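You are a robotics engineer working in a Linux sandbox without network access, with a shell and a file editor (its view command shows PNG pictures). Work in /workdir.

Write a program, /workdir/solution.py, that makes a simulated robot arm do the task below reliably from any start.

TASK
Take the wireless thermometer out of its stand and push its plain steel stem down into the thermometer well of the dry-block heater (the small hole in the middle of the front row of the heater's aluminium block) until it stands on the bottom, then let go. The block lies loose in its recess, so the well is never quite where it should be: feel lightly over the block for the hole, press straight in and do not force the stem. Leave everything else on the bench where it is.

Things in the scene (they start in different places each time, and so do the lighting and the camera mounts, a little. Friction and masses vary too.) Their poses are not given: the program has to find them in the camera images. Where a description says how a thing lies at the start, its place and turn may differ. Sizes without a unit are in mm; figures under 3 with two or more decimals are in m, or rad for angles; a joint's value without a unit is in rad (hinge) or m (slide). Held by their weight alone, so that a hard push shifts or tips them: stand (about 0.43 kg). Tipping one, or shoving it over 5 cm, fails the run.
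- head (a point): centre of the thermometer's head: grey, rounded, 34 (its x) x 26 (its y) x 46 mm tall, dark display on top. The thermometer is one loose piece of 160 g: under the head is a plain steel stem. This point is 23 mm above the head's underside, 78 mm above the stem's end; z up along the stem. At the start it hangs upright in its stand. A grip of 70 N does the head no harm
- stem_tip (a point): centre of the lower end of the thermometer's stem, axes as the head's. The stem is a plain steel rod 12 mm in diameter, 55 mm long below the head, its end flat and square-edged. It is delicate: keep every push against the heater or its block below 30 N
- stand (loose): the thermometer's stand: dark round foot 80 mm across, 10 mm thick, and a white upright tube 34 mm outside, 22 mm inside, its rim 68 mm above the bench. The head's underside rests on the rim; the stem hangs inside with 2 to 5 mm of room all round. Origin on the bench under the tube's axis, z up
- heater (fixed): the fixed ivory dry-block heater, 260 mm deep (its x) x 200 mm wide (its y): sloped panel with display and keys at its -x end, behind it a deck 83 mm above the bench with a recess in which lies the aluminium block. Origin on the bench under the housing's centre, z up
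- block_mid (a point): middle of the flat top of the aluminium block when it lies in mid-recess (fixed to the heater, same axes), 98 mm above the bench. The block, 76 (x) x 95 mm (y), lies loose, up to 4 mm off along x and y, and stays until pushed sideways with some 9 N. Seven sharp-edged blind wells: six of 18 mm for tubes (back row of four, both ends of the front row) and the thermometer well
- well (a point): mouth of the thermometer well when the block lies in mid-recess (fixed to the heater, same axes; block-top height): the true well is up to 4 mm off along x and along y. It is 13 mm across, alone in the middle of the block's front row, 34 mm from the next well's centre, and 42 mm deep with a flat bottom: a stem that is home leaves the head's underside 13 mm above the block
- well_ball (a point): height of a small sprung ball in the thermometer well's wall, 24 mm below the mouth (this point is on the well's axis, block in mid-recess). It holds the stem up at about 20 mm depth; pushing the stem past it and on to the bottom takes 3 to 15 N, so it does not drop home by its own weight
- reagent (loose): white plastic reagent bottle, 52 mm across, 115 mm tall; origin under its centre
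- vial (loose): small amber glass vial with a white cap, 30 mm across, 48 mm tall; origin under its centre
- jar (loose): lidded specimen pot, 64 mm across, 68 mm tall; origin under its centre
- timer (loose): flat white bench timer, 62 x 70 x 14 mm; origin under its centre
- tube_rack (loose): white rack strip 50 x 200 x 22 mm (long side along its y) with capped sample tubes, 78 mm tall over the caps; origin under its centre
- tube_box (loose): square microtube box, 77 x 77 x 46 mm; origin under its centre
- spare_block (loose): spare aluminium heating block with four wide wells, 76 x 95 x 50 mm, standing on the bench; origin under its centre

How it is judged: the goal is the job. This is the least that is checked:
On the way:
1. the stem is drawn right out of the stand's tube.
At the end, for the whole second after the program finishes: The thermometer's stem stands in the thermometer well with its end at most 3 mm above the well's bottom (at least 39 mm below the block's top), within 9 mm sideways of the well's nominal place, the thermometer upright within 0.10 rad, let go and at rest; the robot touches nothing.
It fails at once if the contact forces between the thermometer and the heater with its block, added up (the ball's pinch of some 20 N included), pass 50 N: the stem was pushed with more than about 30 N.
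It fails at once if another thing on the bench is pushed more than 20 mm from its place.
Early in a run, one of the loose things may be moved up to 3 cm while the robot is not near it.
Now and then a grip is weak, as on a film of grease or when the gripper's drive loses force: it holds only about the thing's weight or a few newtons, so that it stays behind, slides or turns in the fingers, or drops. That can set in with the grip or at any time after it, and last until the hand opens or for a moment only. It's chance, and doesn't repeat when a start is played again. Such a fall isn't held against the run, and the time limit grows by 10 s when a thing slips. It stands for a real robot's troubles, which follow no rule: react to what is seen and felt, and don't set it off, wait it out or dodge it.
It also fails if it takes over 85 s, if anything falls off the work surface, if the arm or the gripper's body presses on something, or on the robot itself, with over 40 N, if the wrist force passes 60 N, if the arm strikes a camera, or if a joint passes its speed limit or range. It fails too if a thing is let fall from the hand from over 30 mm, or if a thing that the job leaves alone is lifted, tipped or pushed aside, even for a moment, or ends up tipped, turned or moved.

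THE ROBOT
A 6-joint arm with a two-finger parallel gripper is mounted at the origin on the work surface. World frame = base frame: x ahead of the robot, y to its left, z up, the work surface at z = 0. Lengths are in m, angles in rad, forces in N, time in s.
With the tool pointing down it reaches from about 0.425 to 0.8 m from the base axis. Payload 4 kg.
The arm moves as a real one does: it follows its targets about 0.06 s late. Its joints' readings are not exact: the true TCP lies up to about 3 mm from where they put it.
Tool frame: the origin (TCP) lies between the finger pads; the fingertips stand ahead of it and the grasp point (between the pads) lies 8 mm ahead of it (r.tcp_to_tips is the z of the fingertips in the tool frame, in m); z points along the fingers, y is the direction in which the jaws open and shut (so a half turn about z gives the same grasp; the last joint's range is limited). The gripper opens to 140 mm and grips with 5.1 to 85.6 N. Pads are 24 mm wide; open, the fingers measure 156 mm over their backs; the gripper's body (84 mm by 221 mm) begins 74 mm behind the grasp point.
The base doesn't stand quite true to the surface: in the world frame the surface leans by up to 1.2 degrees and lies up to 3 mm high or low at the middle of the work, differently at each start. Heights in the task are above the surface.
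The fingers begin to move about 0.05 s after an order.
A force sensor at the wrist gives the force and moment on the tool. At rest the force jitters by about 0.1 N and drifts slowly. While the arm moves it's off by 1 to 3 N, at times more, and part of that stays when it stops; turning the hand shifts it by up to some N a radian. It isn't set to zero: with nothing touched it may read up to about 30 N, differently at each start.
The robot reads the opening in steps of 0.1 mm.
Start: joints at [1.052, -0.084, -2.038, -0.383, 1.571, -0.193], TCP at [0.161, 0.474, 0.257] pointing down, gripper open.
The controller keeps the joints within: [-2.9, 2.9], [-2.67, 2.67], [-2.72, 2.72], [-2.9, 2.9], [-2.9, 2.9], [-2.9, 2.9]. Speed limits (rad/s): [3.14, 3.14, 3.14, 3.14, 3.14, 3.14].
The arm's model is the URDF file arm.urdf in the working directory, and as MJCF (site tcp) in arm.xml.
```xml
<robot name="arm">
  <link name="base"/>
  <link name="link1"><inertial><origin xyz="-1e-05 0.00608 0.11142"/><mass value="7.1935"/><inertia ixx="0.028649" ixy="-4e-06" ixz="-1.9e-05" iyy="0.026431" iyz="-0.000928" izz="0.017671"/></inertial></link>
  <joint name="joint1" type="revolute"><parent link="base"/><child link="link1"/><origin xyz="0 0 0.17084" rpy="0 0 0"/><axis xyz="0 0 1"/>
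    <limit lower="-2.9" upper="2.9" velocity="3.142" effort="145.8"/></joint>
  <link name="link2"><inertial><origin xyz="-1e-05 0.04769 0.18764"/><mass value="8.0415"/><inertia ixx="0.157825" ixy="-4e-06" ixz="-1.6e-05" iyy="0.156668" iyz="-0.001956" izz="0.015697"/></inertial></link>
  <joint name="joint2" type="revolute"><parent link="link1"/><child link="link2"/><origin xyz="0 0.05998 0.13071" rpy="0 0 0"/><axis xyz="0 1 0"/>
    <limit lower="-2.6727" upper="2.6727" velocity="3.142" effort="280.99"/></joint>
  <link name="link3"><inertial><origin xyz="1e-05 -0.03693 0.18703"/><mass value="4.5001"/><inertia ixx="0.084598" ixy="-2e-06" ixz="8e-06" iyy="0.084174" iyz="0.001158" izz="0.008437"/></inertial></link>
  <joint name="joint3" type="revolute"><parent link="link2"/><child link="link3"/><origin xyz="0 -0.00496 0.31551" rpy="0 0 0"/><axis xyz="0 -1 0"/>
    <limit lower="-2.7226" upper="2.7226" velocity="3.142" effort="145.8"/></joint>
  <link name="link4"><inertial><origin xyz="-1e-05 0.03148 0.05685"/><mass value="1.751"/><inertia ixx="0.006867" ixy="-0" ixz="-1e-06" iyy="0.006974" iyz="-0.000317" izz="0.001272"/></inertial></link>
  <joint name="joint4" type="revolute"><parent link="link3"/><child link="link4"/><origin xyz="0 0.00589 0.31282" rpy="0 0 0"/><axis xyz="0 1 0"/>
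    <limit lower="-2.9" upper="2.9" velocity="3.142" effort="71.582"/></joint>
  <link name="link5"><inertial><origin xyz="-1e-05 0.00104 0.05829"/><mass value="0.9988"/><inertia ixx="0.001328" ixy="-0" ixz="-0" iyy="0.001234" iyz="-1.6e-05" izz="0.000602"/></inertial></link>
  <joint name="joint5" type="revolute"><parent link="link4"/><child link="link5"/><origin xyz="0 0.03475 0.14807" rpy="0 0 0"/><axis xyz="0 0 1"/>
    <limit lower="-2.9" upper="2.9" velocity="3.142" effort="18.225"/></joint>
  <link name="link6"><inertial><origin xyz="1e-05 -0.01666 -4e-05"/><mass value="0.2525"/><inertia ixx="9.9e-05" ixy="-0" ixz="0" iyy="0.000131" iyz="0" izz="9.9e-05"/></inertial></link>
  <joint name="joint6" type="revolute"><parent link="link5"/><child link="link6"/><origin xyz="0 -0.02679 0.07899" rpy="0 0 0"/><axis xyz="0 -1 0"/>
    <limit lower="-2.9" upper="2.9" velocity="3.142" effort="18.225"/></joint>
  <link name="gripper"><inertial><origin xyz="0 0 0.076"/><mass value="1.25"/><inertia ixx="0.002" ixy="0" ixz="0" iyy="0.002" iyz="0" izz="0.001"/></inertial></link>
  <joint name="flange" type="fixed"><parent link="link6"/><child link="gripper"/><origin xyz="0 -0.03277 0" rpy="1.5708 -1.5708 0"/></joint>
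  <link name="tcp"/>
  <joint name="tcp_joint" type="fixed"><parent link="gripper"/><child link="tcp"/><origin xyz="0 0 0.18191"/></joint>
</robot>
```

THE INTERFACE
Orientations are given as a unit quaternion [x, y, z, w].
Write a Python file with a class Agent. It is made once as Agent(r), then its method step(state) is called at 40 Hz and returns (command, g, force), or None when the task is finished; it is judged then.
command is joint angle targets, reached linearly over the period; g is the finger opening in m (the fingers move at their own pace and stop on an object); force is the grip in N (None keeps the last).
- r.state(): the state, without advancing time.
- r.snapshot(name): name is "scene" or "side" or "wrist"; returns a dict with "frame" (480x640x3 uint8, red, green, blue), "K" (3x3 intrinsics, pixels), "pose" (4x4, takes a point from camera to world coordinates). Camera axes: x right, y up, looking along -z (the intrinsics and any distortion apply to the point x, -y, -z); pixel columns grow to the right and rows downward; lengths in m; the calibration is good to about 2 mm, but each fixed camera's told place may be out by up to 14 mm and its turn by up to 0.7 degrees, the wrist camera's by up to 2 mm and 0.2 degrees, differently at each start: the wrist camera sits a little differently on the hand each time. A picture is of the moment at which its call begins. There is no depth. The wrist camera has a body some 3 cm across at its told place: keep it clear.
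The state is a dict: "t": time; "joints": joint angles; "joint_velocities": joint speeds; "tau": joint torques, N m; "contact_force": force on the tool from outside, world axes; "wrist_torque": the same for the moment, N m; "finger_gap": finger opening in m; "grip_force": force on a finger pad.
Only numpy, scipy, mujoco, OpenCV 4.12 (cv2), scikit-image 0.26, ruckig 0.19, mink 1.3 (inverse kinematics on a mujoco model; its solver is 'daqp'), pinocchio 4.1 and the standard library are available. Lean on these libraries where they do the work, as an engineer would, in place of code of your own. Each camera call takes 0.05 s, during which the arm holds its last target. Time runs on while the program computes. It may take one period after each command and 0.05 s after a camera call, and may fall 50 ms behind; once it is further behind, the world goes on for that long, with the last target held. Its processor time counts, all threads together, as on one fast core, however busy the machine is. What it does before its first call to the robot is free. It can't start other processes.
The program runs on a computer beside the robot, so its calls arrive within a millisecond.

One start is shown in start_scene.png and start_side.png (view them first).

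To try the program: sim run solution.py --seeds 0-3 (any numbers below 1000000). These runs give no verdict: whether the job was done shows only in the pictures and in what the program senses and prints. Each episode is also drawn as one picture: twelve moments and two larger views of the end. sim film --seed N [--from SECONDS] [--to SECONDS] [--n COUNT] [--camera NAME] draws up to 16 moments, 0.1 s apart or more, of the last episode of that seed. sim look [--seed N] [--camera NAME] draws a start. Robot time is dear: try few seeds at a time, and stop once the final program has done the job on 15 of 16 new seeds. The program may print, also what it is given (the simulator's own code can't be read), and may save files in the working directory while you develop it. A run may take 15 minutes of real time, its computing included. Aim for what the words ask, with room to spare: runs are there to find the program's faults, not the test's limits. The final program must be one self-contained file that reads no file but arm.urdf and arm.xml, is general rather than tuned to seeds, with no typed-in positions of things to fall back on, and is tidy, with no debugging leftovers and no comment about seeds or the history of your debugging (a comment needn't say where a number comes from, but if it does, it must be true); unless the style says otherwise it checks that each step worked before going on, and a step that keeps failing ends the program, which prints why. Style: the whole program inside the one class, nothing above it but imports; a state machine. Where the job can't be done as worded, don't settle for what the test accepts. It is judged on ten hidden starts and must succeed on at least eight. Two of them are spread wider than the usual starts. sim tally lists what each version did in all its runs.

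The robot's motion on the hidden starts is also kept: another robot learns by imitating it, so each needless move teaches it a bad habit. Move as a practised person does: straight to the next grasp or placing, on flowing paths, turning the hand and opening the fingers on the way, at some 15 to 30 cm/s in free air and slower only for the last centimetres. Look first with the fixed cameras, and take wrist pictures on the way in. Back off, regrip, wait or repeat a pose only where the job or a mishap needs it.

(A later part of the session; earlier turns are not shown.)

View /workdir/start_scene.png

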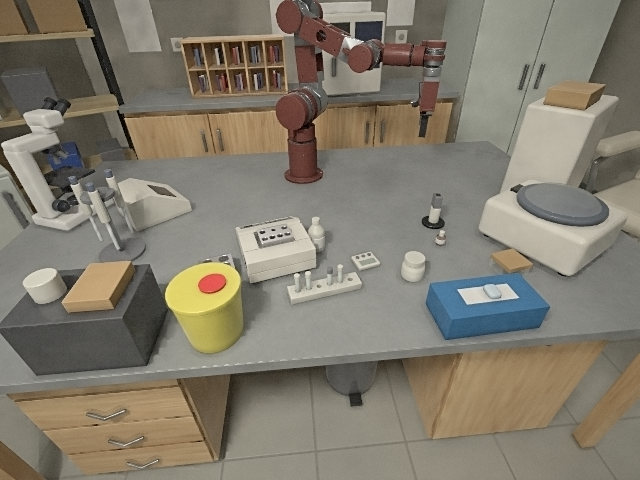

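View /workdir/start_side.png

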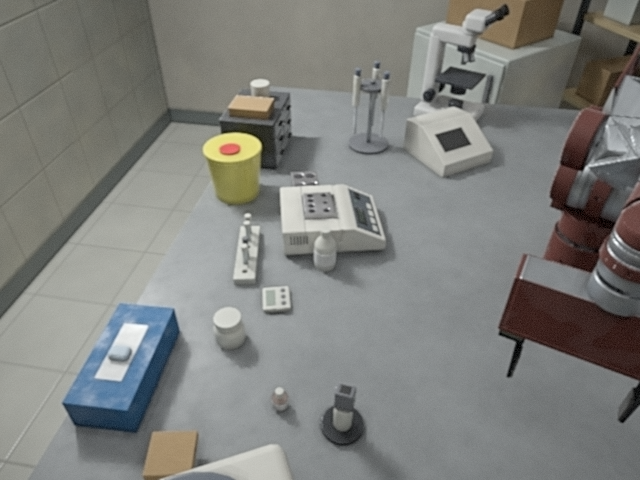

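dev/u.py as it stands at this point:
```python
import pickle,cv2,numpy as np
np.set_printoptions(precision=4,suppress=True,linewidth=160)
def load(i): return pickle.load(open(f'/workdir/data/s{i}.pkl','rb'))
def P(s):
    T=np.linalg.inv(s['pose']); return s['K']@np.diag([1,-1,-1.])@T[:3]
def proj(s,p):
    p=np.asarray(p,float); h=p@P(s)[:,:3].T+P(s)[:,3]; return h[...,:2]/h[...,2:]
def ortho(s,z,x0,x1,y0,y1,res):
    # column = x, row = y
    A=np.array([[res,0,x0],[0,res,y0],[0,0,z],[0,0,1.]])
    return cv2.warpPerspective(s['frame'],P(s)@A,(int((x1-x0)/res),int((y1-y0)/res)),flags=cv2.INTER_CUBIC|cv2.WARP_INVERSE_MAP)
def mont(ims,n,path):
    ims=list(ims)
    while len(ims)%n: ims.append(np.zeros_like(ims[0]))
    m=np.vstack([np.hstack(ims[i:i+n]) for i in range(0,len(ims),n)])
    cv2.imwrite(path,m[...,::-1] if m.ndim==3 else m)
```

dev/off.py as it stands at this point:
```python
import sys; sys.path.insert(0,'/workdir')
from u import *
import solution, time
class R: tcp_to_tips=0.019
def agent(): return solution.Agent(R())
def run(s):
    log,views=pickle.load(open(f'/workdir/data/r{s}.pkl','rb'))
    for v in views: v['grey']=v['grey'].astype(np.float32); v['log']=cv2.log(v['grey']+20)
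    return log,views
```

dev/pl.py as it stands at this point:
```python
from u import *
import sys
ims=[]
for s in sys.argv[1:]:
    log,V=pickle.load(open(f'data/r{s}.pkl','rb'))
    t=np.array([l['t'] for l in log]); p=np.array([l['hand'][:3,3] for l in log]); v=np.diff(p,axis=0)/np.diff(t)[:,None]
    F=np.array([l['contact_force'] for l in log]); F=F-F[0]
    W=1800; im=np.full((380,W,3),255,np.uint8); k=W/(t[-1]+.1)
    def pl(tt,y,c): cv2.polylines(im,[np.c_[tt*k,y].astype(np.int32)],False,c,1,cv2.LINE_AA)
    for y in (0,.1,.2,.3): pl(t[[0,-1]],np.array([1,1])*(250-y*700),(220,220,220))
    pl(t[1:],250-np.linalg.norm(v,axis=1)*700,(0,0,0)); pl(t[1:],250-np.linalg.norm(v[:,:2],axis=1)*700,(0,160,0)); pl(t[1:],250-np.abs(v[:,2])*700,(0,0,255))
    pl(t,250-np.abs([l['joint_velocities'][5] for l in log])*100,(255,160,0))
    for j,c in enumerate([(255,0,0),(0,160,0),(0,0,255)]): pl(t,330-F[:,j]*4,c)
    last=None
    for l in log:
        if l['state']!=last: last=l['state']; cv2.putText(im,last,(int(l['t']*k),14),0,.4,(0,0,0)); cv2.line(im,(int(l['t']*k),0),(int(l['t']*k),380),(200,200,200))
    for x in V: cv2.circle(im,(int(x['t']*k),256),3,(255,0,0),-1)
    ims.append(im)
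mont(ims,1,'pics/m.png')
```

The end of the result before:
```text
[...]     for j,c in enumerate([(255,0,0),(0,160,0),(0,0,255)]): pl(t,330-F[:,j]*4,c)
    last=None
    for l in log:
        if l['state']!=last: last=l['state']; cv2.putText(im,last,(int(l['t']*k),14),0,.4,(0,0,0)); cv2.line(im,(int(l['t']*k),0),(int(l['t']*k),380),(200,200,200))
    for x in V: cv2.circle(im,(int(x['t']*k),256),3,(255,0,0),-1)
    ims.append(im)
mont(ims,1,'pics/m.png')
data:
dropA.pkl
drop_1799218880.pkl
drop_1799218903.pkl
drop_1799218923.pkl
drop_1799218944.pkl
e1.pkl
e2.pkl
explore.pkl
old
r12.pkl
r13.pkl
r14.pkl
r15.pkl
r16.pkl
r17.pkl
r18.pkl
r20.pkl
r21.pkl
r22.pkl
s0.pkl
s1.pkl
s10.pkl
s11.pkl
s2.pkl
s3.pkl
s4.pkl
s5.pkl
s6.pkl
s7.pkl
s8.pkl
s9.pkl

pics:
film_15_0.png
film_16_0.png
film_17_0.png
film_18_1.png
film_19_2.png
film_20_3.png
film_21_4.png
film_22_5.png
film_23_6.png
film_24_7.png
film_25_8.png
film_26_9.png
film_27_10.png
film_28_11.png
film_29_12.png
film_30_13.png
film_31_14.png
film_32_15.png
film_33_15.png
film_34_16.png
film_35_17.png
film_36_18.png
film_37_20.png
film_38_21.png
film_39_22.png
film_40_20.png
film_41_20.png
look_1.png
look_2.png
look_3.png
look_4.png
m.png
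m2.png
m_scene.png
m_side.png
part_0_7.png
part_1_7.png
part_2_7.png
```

```bash
cd /workdir && cat -n solution.py | sed -n 258,300p; cat -n solution.py | sed -n 804,927p
```

```bash
cd /workdir && cat > dev/q.py <<'E'
from u import *
log,V=pickle.load(open('data/r20.pkl','rb'))
np.set_printoptions(precision=1,suppress=True,linewidth=200)
for l in log:
    if 25.2<l['t']<27.4 or 34.6<l['t']<35.6:
        print('%.2f'%l['t'],l['state'],l['hand'][:3,3]*1e3,'gap %.1f sq %.0f'%(l['finger_gap']*1e3,l['grip_force']),np.array(l['contact_force'])-log[0]['contact_force'])
E
python dev/q.py; sim film --seed 20 --from 26 --to 27.6 --n 12
```

```text
   258	            lead = (sight / sight[2] * np.clip(top, -0.003, 0.003))[:2]
   259	            spiral, angle, pitch = np.zeros(2), 0.0, 0.0007 / (2 * np.pi)
   260	            while self._depth() < top + 0.004 and pitch * angle < 0.0035 and self.t < self.since + 16:
   261	                force = self._force()
   262	                if self._depth() > top + 0.0006 or force[2] < 1.0:
   263	                    pose[:2, 3] += 0.0005 * force[:2] * self.DT
   264	                elif np.any(lead):
   265	                    stride = np.clip(lead, -1e-4, 1e-4)
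   266	                    pose[:2, 3] -= stride
   267	                    lead = lead - stride
   268	                else:
   269	                    angle += min(0.25, 0.005 * self.DT / (pitch * angle + 1e-6))
   270	                    onward = pitch * angle * np.array([np.cos(angle), np.sin(angle)])
   271	                    pose[:2, 3] += onward - spiral
   272	                    spiral = onward
   273	                pose[2, 3] += np.clip(0.002 * (force[2] - 3.0), -0.006, 0.01) * self.DT
   274	                self._hold(pose)
   275	                yield
   276	            self._watch_grip(self._picture("wrist"))
   277	            if self._depth() > top + 0.003:
   278	                return "PRESS"
   279	        self._setback("the stem did not find the hole")
   280	        return (yield from self._back_off("CARRY" if self.setbacks["the stem did not find the hole"] % 2 else "PARK"))
   281	
   282	    def _press(self):
   283	        """Along the well's axis, giving way sideways, past the ball until the bottom stops the stem."""
   284	        pose, axis = self._planned(), self.block[:3, 2]
   285	        speed, drag, depths, straining = 0.012, [], [self._depth()] * 2, 0
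   286	        look_at = 0.028 if self._depth() < 0.028 else np.inf
   287	        self.bottomed = False
   288	        while not self.bottomed and straining < 30 and self._depth() < self.WELL_DEPTH + 0.005:
   289	            force, depth = self._force(), self._depth()
   290	            push = force @ axis
   291	            if depth > look_at:
   292	                look_at = np.inf
   293	                seen, slipped = self._watch_grip(self._picture("wrist"))
   294	                if slipped or not seen:
   295	                    break
   296	            if 0.026 < depth < 0.034:
   297	                drag.append(push)
   298	            straining = straining + 1 if push > self.MAX_PUSH - 2 else 0
   299	            stopped = depth - depths[-2] < 0.0002 and push > min(max(drag, default=12.0) + 4, self.MAX_PUSH - 2)
   300	            self.bottomed = stopped and depth > self.WELL_DEPTH - 0.005
   804	            + [((x, np.sign(y) * 0.075, deck), (x, y, z)) for x, y, z in wells if abs(y) > 0.03])
   805	
   806	        either, dark, top = self.EITHER, self.DARK_INSIDE, self.HEAD[2]
   807	        self.foot = np.array(circle(0, 0, 0, 0.04, np.arange(0, 360, 6), either))
   808	        self.cap = np.array(circle(0, 0, 0, 0.012, np.arange(0, 360, 15), dark)) * [1, 1, 1, -1, -1, 1, 1]  # light inside
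   809	        self.rims = np.array([row for x, y in self.TUBE_WELLS
   810	                              for row in circle(x, y, 0, 0.009, np.arange(0, 360, 15), dark)])
   811	        self.block_top = np.vstack([self.rims[::2], circle(0, 0, 0, 0.0065, np.arange(0, 360, 30), dark)])
   812	        self.display = np.array(rectangle(0.010, 0.0078, top + 0.0004, 3, dark))
   813	        self.head_top = np.array(rectangle(0.010, 0.0078, top, 8, either) + rectangle(0.0165, 0.0125, top, 6, either))
   814	        self.stem_end = np.array(circle(0, 0, self.TIP[2], self.STEM_RADIUS, np.arange(-55, 56, 10), dark))
   815	        # The thin dark band low on the head, on the side that faces the camera: lower edge, upper edge, corners.
   816	        self.band = np.array(line((0.01735, -0.0125, -0.014), (0.01735, 0.0125, -0.014), 5, dark)
   817	                             + line((0.01655, 0.0125, -0.014), (0.01655, -0.0125, -0.014), 5, dark))
   818	        self.band_corners = np.array([(0.01735, y, -0.014, 0, 0.0008, 0, dark) for y in (-0.012, 0.012)])
   819	        # The thermometer on either of its sides, seen from above, its stem along x: seven parts of five pieces.
   820	        self.lying = [np.array([part for s in (1, -1) for part in (
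   821	            line((-0.0195, s * width, 0), (0.0195, s * width, 0), 5, either),
   822	            line((0.028, s * 0.0055, 0), (0.076, s * 0.0055, 0), 5, either))]
   823	            + [line((x, -y, 0), (x, y, 0), 5, either) for x, y in ((-top, 0.011), (0.021, 0.014), (0.078, 0.004))])
   824	            for width in self.HEAD[:2]]
   825	        # Points on the gripper's body and on the open fingers, in the hand's frame.
   826	        self.body_shape = np.array(list(itertools.product(
   827	            np.linspace(-0.042, 0.042, 7), np.linspace(-0.111, 0.111, 19), (-0.066, -0.09, -0.115))))
   828	        self.finger_shape = np.array(list(itertools.product((-0.012, 0, 0.012), (-0.036, 0.036), np.linspace(-0.06, 0, 5))))
   829	
   830	    # ---------------------------------------------------------------- pictures
   831	
   832	    def _picture(self, camera):
   833	        hand = self._tcp(self.r.state()["joints"])
   834	        shot = self.r.snapshot(camera)
   835	        grey = cv2.cvtColor(shot["frame"], cv2.COLOR_RGB2GRAY).astype(np.float32)
   836	        view = {"grey": grey, "log": cv2.log(grey + 20), "camera": shot["pose"], "hand": hand, "rows": len(grey),
   837	                "matrix": shot["K"] @ (self.FLIP @ np.linalg.inv(shot["pose"]))[:3]}
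   838	        if camera == "wrist":
   839	            self.eye = self._apply(np.linalg.inv(hand), shot["pose"][:3, 3])
   840	            # The gripper's red body hides the bottom rows.
   841	            red, green, _ = np.median(shot["frame"][:, ::16], axis=1).T
   842	            view["rows"] = np.flatnonzero(np.r_[True, red < 1.25 * green])[-1] - 1
   843	        return view
   844	
   845	    def _passing_picture(self):
   846	        """A wrist picture on the move: the two periods it takes are made up just before and just after it."""
   847	        self.hurry = True
   848	        yield
   849	        view = self._picture("wrist")
   850	        self.hurry = True
   851	        return view
   852	
   853	    @staticmethod
   854	    def _plan_view(view, centre, z, cells, size):
   855	        """The picture laid onto the level z, x along its columns and y along its rows."""
   856	        level = np.array([[size, 0, centre[0] - cells[0] * size], [0, size, centre[1] - cells[1] * size],
   857	                          [0, 0, z], [0, 0, 1]])
   858	        return cv2.warpPerspective(view["log"][:view["rows"]], view["matrix"] @ level,
   859	                                   (2 * cells[0] + 1, 2 * cells[1] + 1),
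   860	                                   flags=cv2.INTER_LINEAR | cv2.WARP_INVERSE_MAP, borderMode=cv2.BORDER_REPLICATE)
   861	
   862	    def _vote(self, view, pairs, yaws, centre, cells, size, contrast):
   863	        """For each yaw and place on the bench, how well the light and dark pairs fit."""
   864	        pad = int(np.linalg.norm(pairs[..., :2], axis=-1).max() / size) + 1
   865	        levels = {z: self._plan_view(view, centre, z, cells + pad, size) / contrast for z in np.unique(pairs[..., 2])}
   866	        width, height = 2 * cells + 1
   867	        scores = np.zeros((len(yaws), height, width), np.float32)
   868	        for score, yaw in zip(scores, yaws):
   869	            shifts = np.rint(self._apply(self._upright(0, yaw), pairs)[..., :2] / size).astype(int) + pad
   870	            for shift, heights in zip(shifts, pairs[..., 2]):
   871	                light, dark = (levels[z][j:j + height, i:i + width] for (i, j), z in zip(shift, heights))
   872	                score += np.clip(light - dark, -1, 1)
   873	        return scores / len(pairs)
   874	
   875	    def _locate(self, views, pairs, size, contrast, yaws=None):
   876	        """The place and yaw in the arm's reach on which the fixed cameras agree best."""
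   877	        centre, cells = np.array([0.55, 0.0]), (np.array([0.35, 0.65]) / size).astype(int)
   878	        votes = [self._vote(view, pairs, [self._bearing(-view["camera"][:2, 2])] if yaws is None else yaws,
   879	                            centre, cells, size, contrast) for view in views]
   880	        slack = int(0.024 / size)  # for the errors in the cameras' told poses
   881	        window = np.ones((2 * slack + 1,) * 2, np.uint8)
   882	        total = sum(np.array([cv2.dilate(layer, window) for layer in vote]) for vote in votes)
   883	        turn, row, column = np.unravel_index(total.argmax(), total.shape)
   884	        corner = np.maximum([row - slack, column - slack], 0)
   885	        places, weights = [], []
   886	        for view, vote in zip(views, votes):
   887	            near = vote[turn, corner[0]:row + slack + 1, corner[1]:column + slack + 1]
   888	            place = centre + size * ((corner + np.unravel_index(near.argmax(), near.shape))[::-1] - cells)
   889	            places.append(place)
   890	            weights.append(max(near.max(), 0.01) ** 2 / np.sum((view["camera"][:2, 3] - place) ** 2))
   891	        return np.average(places, axis=0, weights=weights), 0.0 if yaws is None else yaws[turn]
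   892	
   893	    def _slopes(self, view, centre, z, cells, size, blur):
   894	        """A square plan view and its gradient, as complex numbers."""
   895	        image = cv2.GaussianBlur(self._plan_view(view, centre, z, (cells, cells), size), (0, 0), blur)
   896	        return image, cv2.Sobel(image, -1, 1, 0, scale=1 / 8) + 1j * cv2.Sobel(image, -1, 0, 1, scale=1 / 8)
   897	
   898	    def _laid_out(self, edges, yaw, size):
   899	        """The rows and columns of a turned edge model, and factors that turn its outward normals onto 1."""
   900	        cells = np.rint(self._apply(self._upright(0, yaw), edges[..., :3]) / size).astype(int)
   901	        facing = 1j * np.exp(-1j * (yaw + np.arctan2(edges[..., 4], edges[..., 3])))
   902	        return cells[..., 1], cells[..., 0], facing.astype(np.complex64)
   903	
   904	    @staticmethod
   905	    def _peak(scores, yaws, centre, z, size):
   906	        turn, row, column = np.unravel_index(np.argmax(scores), np.shape(scores))
   907	        place = centre + size * (np.array([column, row]) - len(scores[0]) // 2)
   908	        return scores[turn][row, column], np.array([*place, z]), yaws[turn]
   909	
   910	    def _match(self, views, edges, yaws, centre, z, radius, size):
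   911	        """Slides and turns a flat edge model over the level z. Returns the best score, place and yaw."""
   912	        pad, cells = int(np.linalg.norm(edges[:, :2], axis=1).max() / size) + 1, int(radius / size)
   913	        power = 1 if edges[0, 6] == self.DARK_INSIDE else 2  # squaring makes the two polarities alike
   914	        slopes = [self._slopes(view, centre, z, cells + pad, size, 0.8)[1] for view in views]
   915	        field = np.mean([(slope / np.hypot(np.abs(slope), 0.02)) ** power for slope in slopes], axis=0)
   916	        windows = sliding_window_view(field.astype(np.complex64), (2 * cells + 1,) * 2)
   917	        scores = []
   918	        for yaw in yaws:
   919	            rows, columns, facing = self._laid_out(edges, yaw, size)
   920	            scores.append(np.einsum("k,kji->ji", facing ** power, windows[rows + pad, columns + pad]).real / len(edges))
   921	        return self._peak(scores, yaws, centre, z, size)
   922	
   923	    def _match_lying(self, views, parts, yaws, centre, z, radius, size):
   924	        """Like _match for the lying thermometer, of which every part must show, round a plain grey head."""
   925	        pad, cells, field, flaws = int(0.08 / size) + 1, int(radius / size), 0, 0
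   926	        for view in views:
   927	            image, slope = self._slopes(view, centre, z, cells + pad, size, 0.6)
```

```text
25.23 GATHER [328.4 500.8  29.4] gap 56.0 sq 0 [ 0.2 -0.1  0.7]
25.25 GATHER [328.4 500.8  29.3] gap 56.0 sq 0 [-0.  -0.4  0.5]
25.27 GATHER [328.3 500.7  29.1] gap 56.0 sq 0 [ 0.1 -0.8  0.7]
25.30 GATHER [328.2 500.7  28.7] gap 56.0 sq 0 [ 0.4 -0.4  0.5]
25.32 GATHER [328.1 500.6  28.2] gap 56.0 sq 0 [ 0.6 -0.3  0. ]
25.35 GATHER [327.8 500.4  27.6] gap 56.0 sq 0 [ 0.1 -0.5  0.2]
25.38 GATHER [327.6 500.2  26.9] gap 56.0 sq 0 [-0.1 -0.5  0.2]
25.40 GATHER [327.4 500.1  26.2] gap 56.0 sq 0 [-0.3 -0.6 -0.1]
25.43 GATHER [327.3 500.1  25.7] gap 56.0 sq 0 [-0.6 -1.1 -0.3]
25.45 GATHER [327.2 500.1  25.2] gap 56.0 sq 0 [-0.  -0.8 -0. ]
25.48 GATHER [327.3 500.1  24.8] gap 56.0 sq 0 [-0.2 -0.9  0.4]
25.50 GATHER [327.3 500.1  24.5] gap 56.0 sq 0 [-0.  -0.5  0.6]
25.52 GATHER [327.3 500.1  24.1] gap 56.0 sq 0 [-0.  -0.4  0.3]
25.55 GATHER [327.3 500.1  23.7] gap 56.0 sq 0 [ 0.2 -0.3  0.3]
25.57 GATHER [327.3 500.1  23.3] gap 56.0 sq 0 [-0.1 -0.7  0.1]
25.60 GATHER [327.3 500.1  22.9] gap 56.0 sq 0 [-0.1 -0.5  0.2]
25.62 GATHER [327.3 500.1  22.5] gap 56.0 sq 0 [ 0.2 -0.5 -0. ]
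25.65 GATHER [327.3 500.1  22.1] gap 56.0 sq 0 [-0.3 -0.9 -0.1]
25.68 GATHER [327.3 500.1  21.7] gap 56.0 sq 0 [-0.3 -0.7  0.2]
25.70 GATHER [327.3 500.1  21.3] gap 56.0 sq 0 [ 0.2 -0.6  0.2]
25.73 GATHER [327.3 500.1  20.9] gap 56.0 sq 0 [-0.1 -0.6  0.2]
25.75 GATHER [327.3 500.1  20.5] gap 56.0 sq 0 [ 0.  -0.3  0.2]
25.77 GATHER [327.3 500.1  20.1] gap 56.0 sq 0 [ 0.2 -0.4  0.1]
25.80 GATHER [327.3 500.1  19.8] gap 56.0 sq 0 [-0.  -0.6  0.4]
25.82 GATHER [327.3 500.1  19.4] gap 56.0 sq 0 [ 0.2 -0.6  0.4]
25.85 GATHER [327.3 500.1  19. ] gap 56.0 sq 0 [-0.2 -0.7 -0.1]
25.88 GATHER [327.3 500.1  18.6] gap 56.0 sq 0 [-0.2 -0.6 -0.1]
25.90 GATHER [327.3 500.1  18.2] gap 56.0 sq 0 [ 0.1 -0.5  0.5]
25.93 GATHER [327.3 500.1  17.9] gap 56.0 sq 0 [-0.2 -0.6  0.4]
25.95 GATHER [327.3 500.1  17.5] gap 56.0 sq 0 [ 0.  -0.5  0.5]
25.98 GATHER [327.3 500.1  17.1] gap 56.0 sq 0 [-0.  -0.4  0.4]
26.00 GATHER [327.3 500.1  16.7] gap 56.0 sq 0 [ 0.1 -0.6 -0. ]
26.02 GATHER [327.3 500.1  16.4] gap 56.0 sq 0 [ 0.1 -0.7  0.5]
26.05 GATHER [327.3 500.1  16. ] gap 56.0 sq 0 [ 0.  -0.9 -0. ]
26.07 GATHER [327.3 500.1  15.6] gap 56.0 sq 0 [-0.3 -0.8  0.2]
26.10 GATHER [327.3 500.1  15.2] gap 56.0 sq 0 [-0.3 -0.9 -0.2]
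26.12 GATHER [327.3 500.1  14.9] gap 56.0 sq 0 [-0.3 -0.9  0.1]
26.15 GATHER [327.3 500.1  14.5] gap 56.0 sq 0 [-0.1 -0.7  0.1]
26.18 GATHER [327.3 500.1  14.1] gap 56.0 sq 0 [-0.1 -1.   0.4]
26.20 GATHER [327.3 500.2  14. ] gap 56.0 sq 1 [-1.  -1.7  2. ]
26.23 GATHER [327.4 500.3  13.9] gap 56.0 sq 2 [-1.4 -2.9  3.6]
26.25 GATHER [327.5 500.4  13.7] gap 56.0 sq 2 [-1.9 -4.1  5.4]
26.27 GATHER [327.4 500.4  13.6] gap 56.0 sq 3 [-1.6 -4.9  6.2]
26.30 GATHER [327.5 500.4  13.8] gap 55.9 sq 2 [-2.  -4.1  4.5]
26.32 GATHER [327.6 500.4  13.9] gap 55.9 sq 1 [-1.1 -2.5  2.7]
26.35 GATHER [327.6 500.5  14. ] gap 56.0 sq 0 [ 0.  -1.   1.1]
26.38 GATHER [327.5 500.5  14.2] gap 56.0 sq 0 [-0.  -0.8  0.2]
26.40 GATHER [327.5 500.3  14.5] gap 56.0 sq 0 [-0.1 -0.8 -0.1]
26.43 GATHER [327.5 500.2  14.9] gap 56.0 sq 0 [-0.1 -0.7 -0. ]
26.45 GATHER [327.6 500.2  15.4] gap 56.0 sq 0 [ 0.1 -0.9 -0.1]
26.48 GATHER [327.6 500.3  16.1] gap 56.0 sq 0 [ 0.1 -0.6  0.2]
26.50 GATHER [327.7 500.5  16.7] gap 56.0 sq 0 [ 0.5 -0.6  0.2]
26.52 GATHER [327.8 500.6  17.2] gap 54.4 sq 0 [-0.1 -0.4  0.7]
26.55 GATHER [327.9 500.6  17.4] gap 51.2 sq 0 [-0.1 -0.1  0.6]
26.57 GATHER [327.9 500.5  17.3] gap 47.0 sq 0 [-0.  -0.4  0.4]
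26.60 GATHER [327.9 500.4  17.2] gap 42.2 sq 0 [ 0.1 -0.6  0.2]
26.62 GATHER [327.8 500.3  17. ] gap 37.1 sq 0 [ 0.2 -0.9 -0. ]
26.65 GATHER [327.6 500.3  17. ] gap 33.8 sq 65 [-0.9  0.6  0.3]
26.68 PARK [327.6 500.3  16.9] gap 33.6 sq 65 [ 0.1 -0.6  0.2]
26.70 PARK [327.6 500.3  17. ] gap 33.6 sq 65 [ 0.3 -0.3 -0.1]
26.73 PARK [327.6 500.3  16.9] gap 33.6 sq 65 [-0.  -0.2  0.1]
26.75 PARK [327.6 500.3  16.9] gap 33.6 sq 65 [ 0.2 -0.4  0.2]
26.77 PARK [327.6 500.3  16.9] gap 33.6 sq 65 [ 0.5 -0.3  0.4]
26.80 PARK [327.5 500.2  17. ] gap 33.6 sq 65 [ 0.6 -0.4 -0.3]
26.82 PARK [327.4 500.   17. ] gap 33.6 sq 65 [ 0.2 -0.3 -0.8]
26.85 PARK [327.1 499.8  17.2] gap 33.9 sq 36 [ 0.2 -0.3 -1.5]
26.88 PARK [326.9 499.6  17.7] gap 33.9 sq 15 [ 0.2 -0.5 -1.8]
26.90 PARK [326.6 499.5  18.7] gap 34.0 sq 6 [-0.4 -0.5 -1.5]
26.93 PARK [326.5 499.4  20.4] gap 34.0 sq 4 [-0.2 -0.7 -1.7]
26.95 PARK [326.5 499.5  22.6] gap 34.0 sq 3 [-0.  -0.5 -1.1]
26.98 PARK [326.5 499.5  25.4] gap 34.0 sq 3 [-0.1 -0.6 -0.9]
27.00 PARK [326.6 499.6  28.6] gap 34.0 sq 3 [-0.1 -0.4 -0.3]
27.02 PARK [326.7 499.6  32.2] gap 33.9 sq 3 [-0.1 -0.7 -1.4]
27.05 PARK [326.7 499.6  36.2] gap 33.6 sq 3 [-0.  -0.1 -1.2]
27.07 PARK [326.8 499.6  40.6] gap 28.1 sq 0 [ 0.8 -0.1 -0.2]
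27.10 SEEK [326.9 499.7  45.3] gap 17.4 sq 0 [ 0.5 -0.3 -0.1]
27.12 SEEK [326.9 499.8  50.3] gap 10.2 sq 0 [ 0.9 -0.4 -0.3]
27.15 SEEK [327.  499.9  55.5] gap 6.0 sq 0 [ 0.3 -0.3 -0.2]
27.18 SEEK [327.1 499.9  60.7] gap 7.7 sq 0 [-0.2 -1.   0.3]
27.20 SEEK [327.1 500.   65.9] gap 10.9 sq 0 [-0.5 -0.2  0.5]
27.23 SEEK [327.1 499.9  71.2] gap 15.1 sq 0 [-0.3 -1.1  0.4]
27.25 SEEK [327.  499.8  76.3] gap 19.8 sq 0 [ 0.1 -1.7  0.4]
27.27 SEEK [326.7 499.7  81.5] gap 24.9 sq 0 [-0.3 -1.9 -0.2]
27.30 SEEK [326.6 499.7  86.6] gap 30.3 sq 0 [-0.5 -2.  -0. ]
27.32 SEEK [326.4 499.7  91.7] gap 35.6 sq 0 [ 0.  -1.3 -0.3]
27.35 SEEK [326.4 499.6  96.7] gap 41.1 sq 0 [-0.2 -0.8  0.2]
27.38 SEEK [326.5 499.6 101.8] gap 46.6 sq 0 [-0.4 -0.4  0.2]
34.61 GATHER [321.7 502.   11.1] gap 56.0 sq 0 [-0.7 -0.1 -0.3]
34.63 GATHER [321.6 502.   11.5] gap 56.0 sq 0 [-0.5 -0.7 -0.7]
34.66 GATHER [321.6 502.1  12.2] gap 56.0 sq 0 [-1.2 -0.4 -0.3]
34.68 GATHER [321.8 502.3  12.9] gap 56.0 sq 0 [-0.4 -0.2  0.1]
34.71 GATHER [322.1 502.5  13.6] gap 56.0 sq 0 [-0.4 -0.4  0.5]
34.73 GATHER [322.3 502.7  14.2] gap 54.4 sq 0 [ 0.  -0.1  0.4]
34.76 GATHER [322.3 502.8  14.4] gap 51.2 sq 0 [-0.3 -0.2  0.3]
34.78 GATHER [322.3 502.7  14.5] gap 47.0 sq 0 [-0.  -0.1 -0. ]
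34.81 GATHER [322.1 502.6  14.3] gap 42.2 sq 0 [-0.2 -0.2  0. ]
34.83 GATHER [322.1 502.4  14. ] gap 37.1 sq 0 [ 0.6 -0.9 -0.3]
34.86 GATHER [321.9 502.3  13.9] gap 33.8 sq 65 [-0.4 -0.1 -0.4]
34.88 LAY [321.9 502.3  13.9] gap 33.8 sq 65 [-0.2 -0.6 -0.3]
34.99 LAY [321.9 502.3  13.9] gap 33.8 sq 65 [-0.2 -0.3  0.3]
35.02 LAY [321.9 502.2  13.9] gap 33.8 sq 49 [ 0.2 -0.5  0.2]
35.04 LAY [321.9 502.2  14. ] gap 33.9 sq 21 [ 0.1 -0.4  0.5]
35.07 LAY [321.9 502.2  14. ] gap 34.0 sq 10 [0.2 0.2 0.4]
35.09 LAY [321.8 502.1  13.9] gap 34.0 sq 8 [-0.3  0.3  0.1]
35.12 LAY [321.6 501.9  14. ] gap 34.0 sq 7 [-0.3  0.1 -0.4]
35.14 LAY [321.3 501.5  14.1] gap 34.0 sq 7 [-0.2 -0.3 -1.3]
35.17 LAY [320.9 501.2  14.5] gap 34.0 sq 7 [-0.3 -0.6 -1.8]
35.19 LAY [320.7 500.9  15.5] gap 34.0 sq 7 [-0.8 -1.  -2.3]
35.22 LAY [320.5 500.7  16.9] gap 34.0 sq 7 [-1.1 -1.2 -2.1]
35.24 LAY [320.5 500.6  19. ] gap 34.0 sq 7 [-0.6 -0.7 -2.2]
35.27 LAY [320.5 500.7  21.8] gap 34.0 sq 7 [-0.6 -0.7 -2.1]
35.29 LAY [320.5 500.8  25.1] gap 34.0 sq 7 [-0.6 -0.5 -1.8]
35.32 LAY [320.7 500.9  28.8] gap 34.0 sq 7 [-0.8 -0.8 -1.7]
35.34 LAY [320.8 501.   32.9] gap 33.9 sq 7 [-0.3 -0.4 -1.1]
35.37 LAY [320.8 501.1  37.3] gap 33.8 sq 7 [-1.4 -0.6 -1.5]
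35.39 LAY [321.  501.2  42.1] gap 27.6 sq 0 [-0.2 -0.6 -0.9]
35.42 SEEK [321.1 501.4  47.2] gap 16.9 sq 0 [-0.5  0.2 -0.9]
35.44 SEEK [321.3 501.5  52.5] gap 10.0 sq 0 [ 1.1 -0.2 -1.3]
35.47 SEEK [321.4 501.7  57.8] gap 5.9 sq 0 [-0.1  0.5 -0.7]
35.49 SEEK [321.5 501.9  63.1] gap 7.5 sq 0 [-0.5  0.3  0.3]
35.52 SEEK [321.4 501.8  68.4] gap 10.8 sq 0 [-1.1  0.9  0.1]
35.54 SEEK [321.3 501.6  73.4] gap 15.0 sq 0 [-1.  -0.1  0.1]
35.57 SEEK [321.  501.3  78.3] gap 19.7 sq 0 [-1.   0.3 -0.4]
35.59 SEEK [320.7 500.9  83.1] gap 24.8 sq 0 [-0.7 -0.2 -0.7]
picture: /workdir/pics/part_3_20.png
```

View /workdir/pics/part_3_20.png

```bash
cd /workdir && cat > dev/q.py <<'E'
from u import *
import glob
np.set_printoptions(precision=1,suppress=True,linewidth=200)
for f in sorted(glob.glob('data/r*.pkl')+glob.glob('data/s[0-9]*.pkl')):
    try:
        d=pickle.load(open(f,'rb')); log=d[0] if isinstance(d,tuple) else d['log']
    except Exception as e: print(f,'?',e); continue
    out=[]; prev=None
    for l in log:
        g=l['finger_gap']*1e3; sq=l['grip_force']
        weak = (25<g<27 or 33<g<35) and sq<50 and l.get('state') not in ('RELEASE',)
        if weak and (prev is None or l['t']-prev>0.2): out.append('\n   %.2f %s:'%(l['t'],l.get('state')))
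        if weak: out.append('%.0f'%sq); prev=l['t']
    print(f,' '.join(out)[:900])
E
python dev/q.py; sim tally
```

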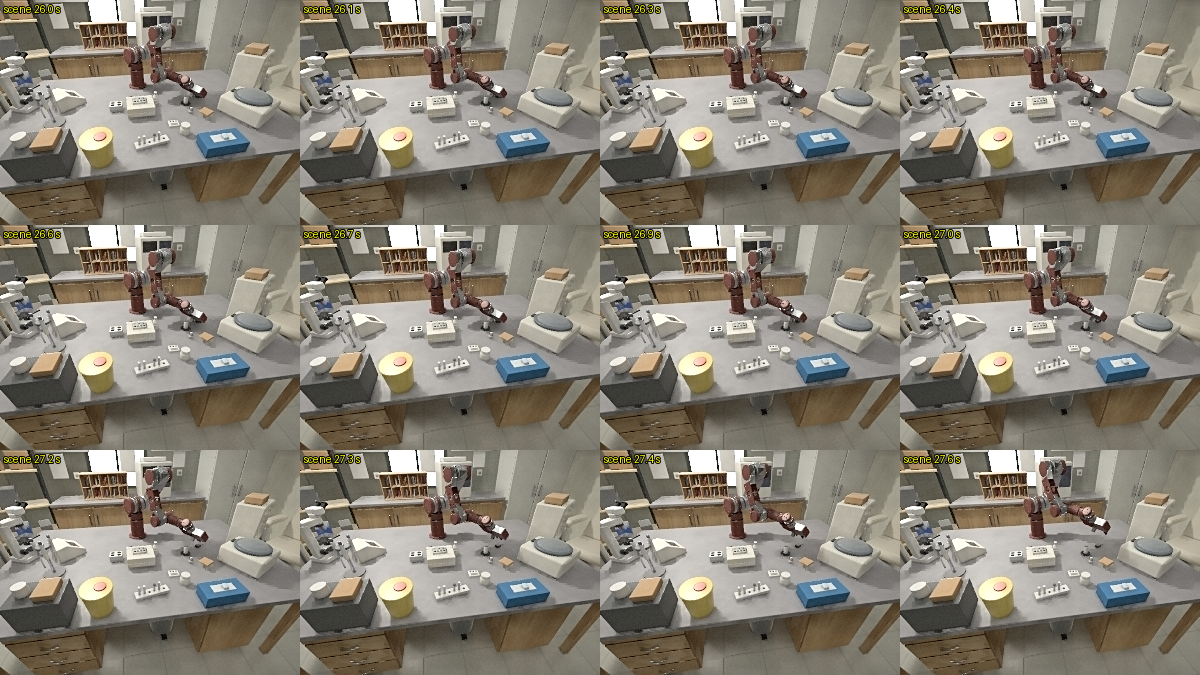

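```text
data/r12.pkl 
   3.60 GRIP: 2
data/r13.pkl 
   3.07 GRIP: 0
data/r14.pkl 
   3.25 GRIP: 0
data/r15.pkl 
   3.73 GRIP: 0
data/r16.pkl 
   2.98 GRIP: 0 
   9.88 GRIP: 1
data/r17.pkl 
   3.84 GRIP: 0
data/r18.pkl 
   3.52 GRIP: 2
data/r20.pkl 
   2.90 GRIP: 2 
   4.62 CARRY: 0 
   4.85 SEEK: 0 
   11.73 LAY: 33 26 24 23 23 23 23 23 23 23 23 23 23 23 23 23 23 23 23 23 23 23 23 23 23 23 23 23 23 23 23 23 23 23 23 23 23 23 23 23 23 23 23 23 23 23 23 23 23 23 23 23 23 23 23 23 23 23 23 23 23 23 23 23 23 23 23 23 23 23 23 23 23 23 23 23 23 23 23 23 23 23 23 23 23 23 23 23 23 23 23 23 23 23 23 23 23 23 23 23 23 23 23 23 23 23 23 23 23 23 23 23 23 23 23 23 23 23 23 23 23 23 23 23 23 23 23 23 23 23 23 23 23 23 23 23 23 23 23 23 23 23 23 23 23 23 23 23 23 23 23 23 23 23 23 23 23 23 23 23 23 23 23 23 23 23 23 23 23 23 23 23 23 23 23 23 23 23 23 23 23 23 23 23 23 23 23 23 23 23 23 23 23 23 23 23 23 23 23 23 23 23 23 23 23 23 23 23 23 23 23 23 23 23 23 23 23 23 23 23 23 23 23 23 23 23 23 23 23 23 23 23 23 23 23 23 23 23 23 23 23 23 23 23 23 23 23 23 23 23 23 
   26.85 PARK: 36 15 6 4 3 3 3 3 3 
   35.02 LAY: 49 21 10 8 7 7 7 7 7 7 7 7 7 
data/r21.pkl 
   3.31 GRIP: 0 
   4.16 LIFT: 0 
   4.38 SEEK: 0 
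   6.71 GRIP: 0 
   8.23 CARRY: 27 16 13 12 12 12
data/r22.pkl 
   2.77 GRIP: 0
data/s0.pkl ? 'log'
data/s1.pkl ? 'log'
data/s10.pkl ? 'log'
data/s11.pkl ? 'log'
data/s2.pkl ? 'log'
data/s3.pkl ? 'log'
data/s4.pkl ? 'log'
data/s5.pkl ? 'log'
data/s6.pkl ? 'log'
data/s7.pkl ? 'log'
data/s8.pkl ? 'log'
data/s9.pkl ? 'log'
version 1, dev/probe0.py: 2 runs, on seeds 0-1; peak wrist force 0 N, highest fall 0 mm, largest shift of a thing to be left alone 0 mm
version 2, dev/probe0.py: 12 runs, on seeds 0-11; peak wrist force 0 N, highest fall 0 mm, largest shift of a thing to be left alone 0 mm
version 3, dev/e1.py: 1 runs, on seeds 0; peak wrist force 3 N, highest fall 0 mm, largest shift of a thing to be left alone 0 mm
version 4, dev/e2.py: 1 runs, on seeds 0; peak wrist force 6 N, highest fall 0 mm, largest shift of a thing to be left alone 0 mm
version 5, dev/logged.py: 2 runs, on seeds 0-1; peak wrist force 16 N, highest fall 0 mm, largest shift of a thing to be left alone 0 mm
version 6, dev/logged.py: 6 runs, on seeds 2-7; peak wrist force 27 N, highest fall 0 mm, largest shift of a thing to be left alone 0 mm
version 7, dev/logged.py: 4 runs, on seeds 8-11; peak wrist force 10 N, highest fall 117 mm, largest shift of a thing to be left alone 14 mm
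version 8, dev/logged.py: 4 runs, on seeds 12-15; peak wrist force 13 N, highest fall 0 mm, largest shift of a thing to be left alone 0 mm
version 9, dev/logged.py: 4 runs, on seeds 15-18; peak wrist force 14 N, highest fall 0 mm, largest shift of a thing to be left alone 0 mm
version 10, dev/logged.py: 3 runs, on seeds 20-22; peak wrist force 25 N, highest fall 104 mm, largest shift of a thing to be left alone 14 mm
version 11, dev/logged.py: 1 runs, on seeds 20; peak wrist force 24 N, highest fall 104 mm, largest shift of a thing to be left alone 14 mm
version 12, dev/logged.py: 1 runs, on seeds 20; peak wrist force 13 N, highest fall 104 mm, largest shift of a thing to be left alone 15 mm
The program as it stands hasn't run.
```

```bash
cd /workdir && cat > dev/q.py <<'E'
from off import *
np.set_printoptions(precision=3,suppress=True,linewidth=200)
log,V=run(20)
last=None
for l in log:
    if l['state']!=last: last=l['state']; print('%.2f'%l['t'],last,l['hand'][:3,3],l['hand'][:3,2])
print([(round(v['t'],1),v['name'],v['state']) for v in V])
ims=[cv2.cvtColor(v['grey'].astype(np.uint8),cv2.COLOR_GRAY2BGR) for v in V if v['state'] in('SEEK','LAY')][:6]
mont(ims,3,'pics/m.png')
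E
cd dev && python q.py 2>&1 || (cd .. && PYTHONPATH=dev python dev/q.py); cd /workdir; python dev/pl.py 20; cp pics/m.png pics/m2.png; python dev/q.py >/dev/null
```

```text
0.00 LOOK [0.158 0.47  0.252] [-0.007 -0.012 -1.   ]
0.12 REACH [0.158 0.47  0.252] [-0.007 -0.012 -1.   ]
2.65 GRIP [0.412 0.359 0.091] [-0.004 -0.002 -1.   ]
2.95 LIFT [0.413 0.36  0.092] [ 0.001  0.    -1.   ]
4.22 CARRY [0.417 0.3   0.237] [ 0.001  0.001 -1.   ]
4.67 SEEK [0.424 0.215 0.237] [ 0.001  0.003 -1.   ]
6.50 GATHER [0.414 0.129 0.249] [-0.002  0.    -1.   ]
11.54 LAY [0.429 0.169 0.022] [-0.043 -0.256 -0.966]
19.63 GATHER [0.318 0.518 0.144] [ 0.134 -0.22  -0.966]
26.68 PARK [0.328 0.5   0.017] [-0.353  0.614 -0.706]
27.10 SEEK [0.327 0.5   0.045] [-0.355  0.612 -0.707]
30.27 GATHER [0.257 0.522 0.251] [ 0.     0.001 -1.   ]
34.88 LAY [0.322 0.502 0.014] [ 0.001  0.001 -1.   ]
35.42 SEEK [0.321 0.501 0.047] [-0.002 -0.001 -1.   ]
37.99 GATHER [0.254 0.521 0.251] [ 0.001  0.001 -1.   ]
42.71 LAY [0.317 0.498 0.014] [ 0.001  0.001 -1.   ]
49.08 GATHER [0.325 0.506 0.142] [ 0.004  0.005 -1.   ]
54.45 PARK [0.328 0.501 0.017] [-0.377  0.599 -0.706]
62.48 REACH [0.411 0.371 0.161] [ 0.382 -0.594 -0.708]
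66.45 GRIP [0.417 0.36  0.095] [-0.003 -0.002 -1.   ]
66.75 LIFT [0.417 0.361 0.094] [-0. -0. -1.]
67.83 CARRY [0.419 0.329 0.235] [ 0.005  0.003 -1.   ]
69.17 ENTER [0.431 0.003 0.234] [ 0.012  0.003 -1.   ]
[(0.0, 'side', 'LOOK'), (0.0, 'scene', 'LOOK'), (1.6, 'wrist', 'REACH'), (2.0, 'wrist', 'REACH'), (4.2, 'wrist', 'LIFT'), (5.5, 'wrist', 'SEEK'), (6.5, 'wrist', 'SEEK'), (18.8, 'wrist', 'LAY'), (19.6, 'wrist', 'LAY'), (29.3, 'wrist', 'SEEK'), (30.3, 'wrist', 'SEEK'), (37.0, 'wrist', 'SEEK'), (38.0, 'wrist', 'SEEK'), (48.3, 'wrist', 'LAY'), (49.1, 'wrist', 'LAY'), (64.5, 'wrist', 'REACH'), (65.9, 'wrist', 'REACH'), (67.8, 'wrist', 'LIFT'), (69.2, 'wrist', 'CARRY'), (69.6, 'wrist', 'ENTER'), (69.9, 'wrist', 'ENTER')]
```

View /workdir/pics/m.png

View /workdir/pics/m2.png

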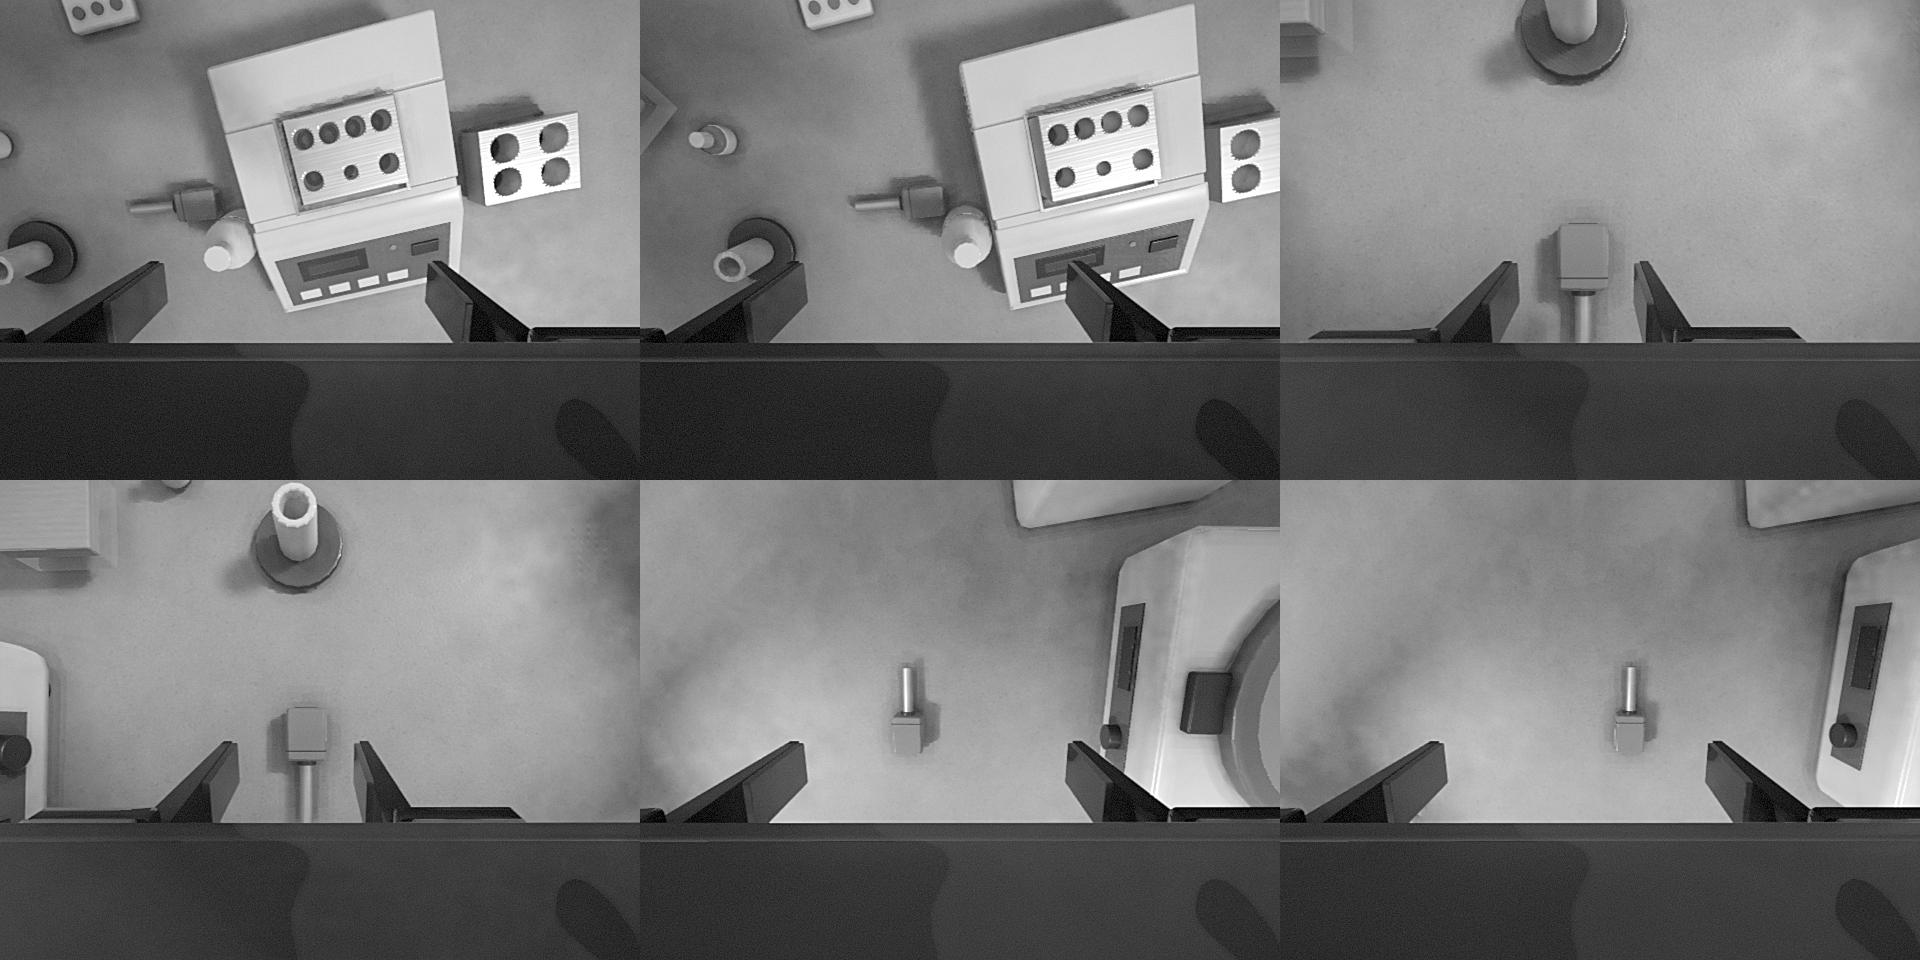

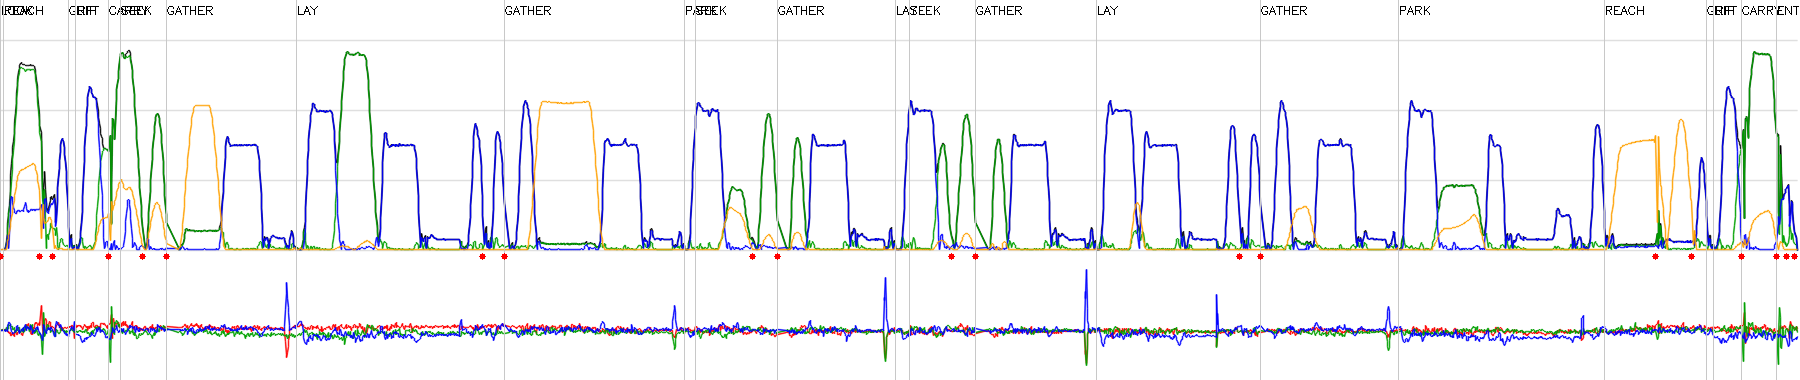

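```bash
cd /workdir && cat > dev/q.py <<'E'
from off import *
np.set_printoptions(precision=3,suppress=True,linewidth=200)
log,V=run(20)
a=agent(); l=[l for l in log if l['t']>30.25][0]
a.commanded.update(np.array(l['joints'])); a.hand=l['hand']; a._hold(l['hand']); a.block=l['block']; a.overview=V[:2]
a.stand=a._upright([.413,.36,0.0],0)
vs=[v for v in V if 29<v['t']<31]; a.eye=a._apply(np.linalg.inv(vs[0]['hand']),vs[0]['camera'][:3,3])
spot=np.array([.327,.5])
print(a._match(vs,a.cap,[0.0],spot,a.block[2,3]+.017,.2,.002))
print(a._match([v for v in V if 5<v['t']<7],a.cap,[0.0],np.array([.43,.15]),a.block[2,3]+.017,.2,.002))
h=a._find_lying(vs,spot); print(h,a.note)
for p in a._lying_grasps(h,np.pi/4): print(a._room(p),a._reachable(p),a.scratch.q, a._coordinates(p))
E
python dev/q.py
```

```text
(np.float32(0.4602871), array([0.179, 0.34 , 0.112]), 0.0)
(np.float32(0.8900141), array([0.388, 0.114, 0.112]), 0.0)
[[-0.    -0.885  0.465  0.322]
 [ 0.    -0.465 -0.885  0.502]
 [ 1.     0.     0.     0.015]
 [ 0.     0.     0.     1.   ]] (np.float32(0.6090263),)
0.005984499119222164 True [ 0.528  0.908 -2.08  -1.461  2.355 -1.508] (array([0.325, 0.497, 2.054, 0.695, 0.365]), array([0.026]))
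0.0 True [ 0.528  0.908 -2.08  -1.461  2.355  1.633] (array([ 0.325,  0.497, -1.087,  0.695,  0.365]), array([0.026]))
```

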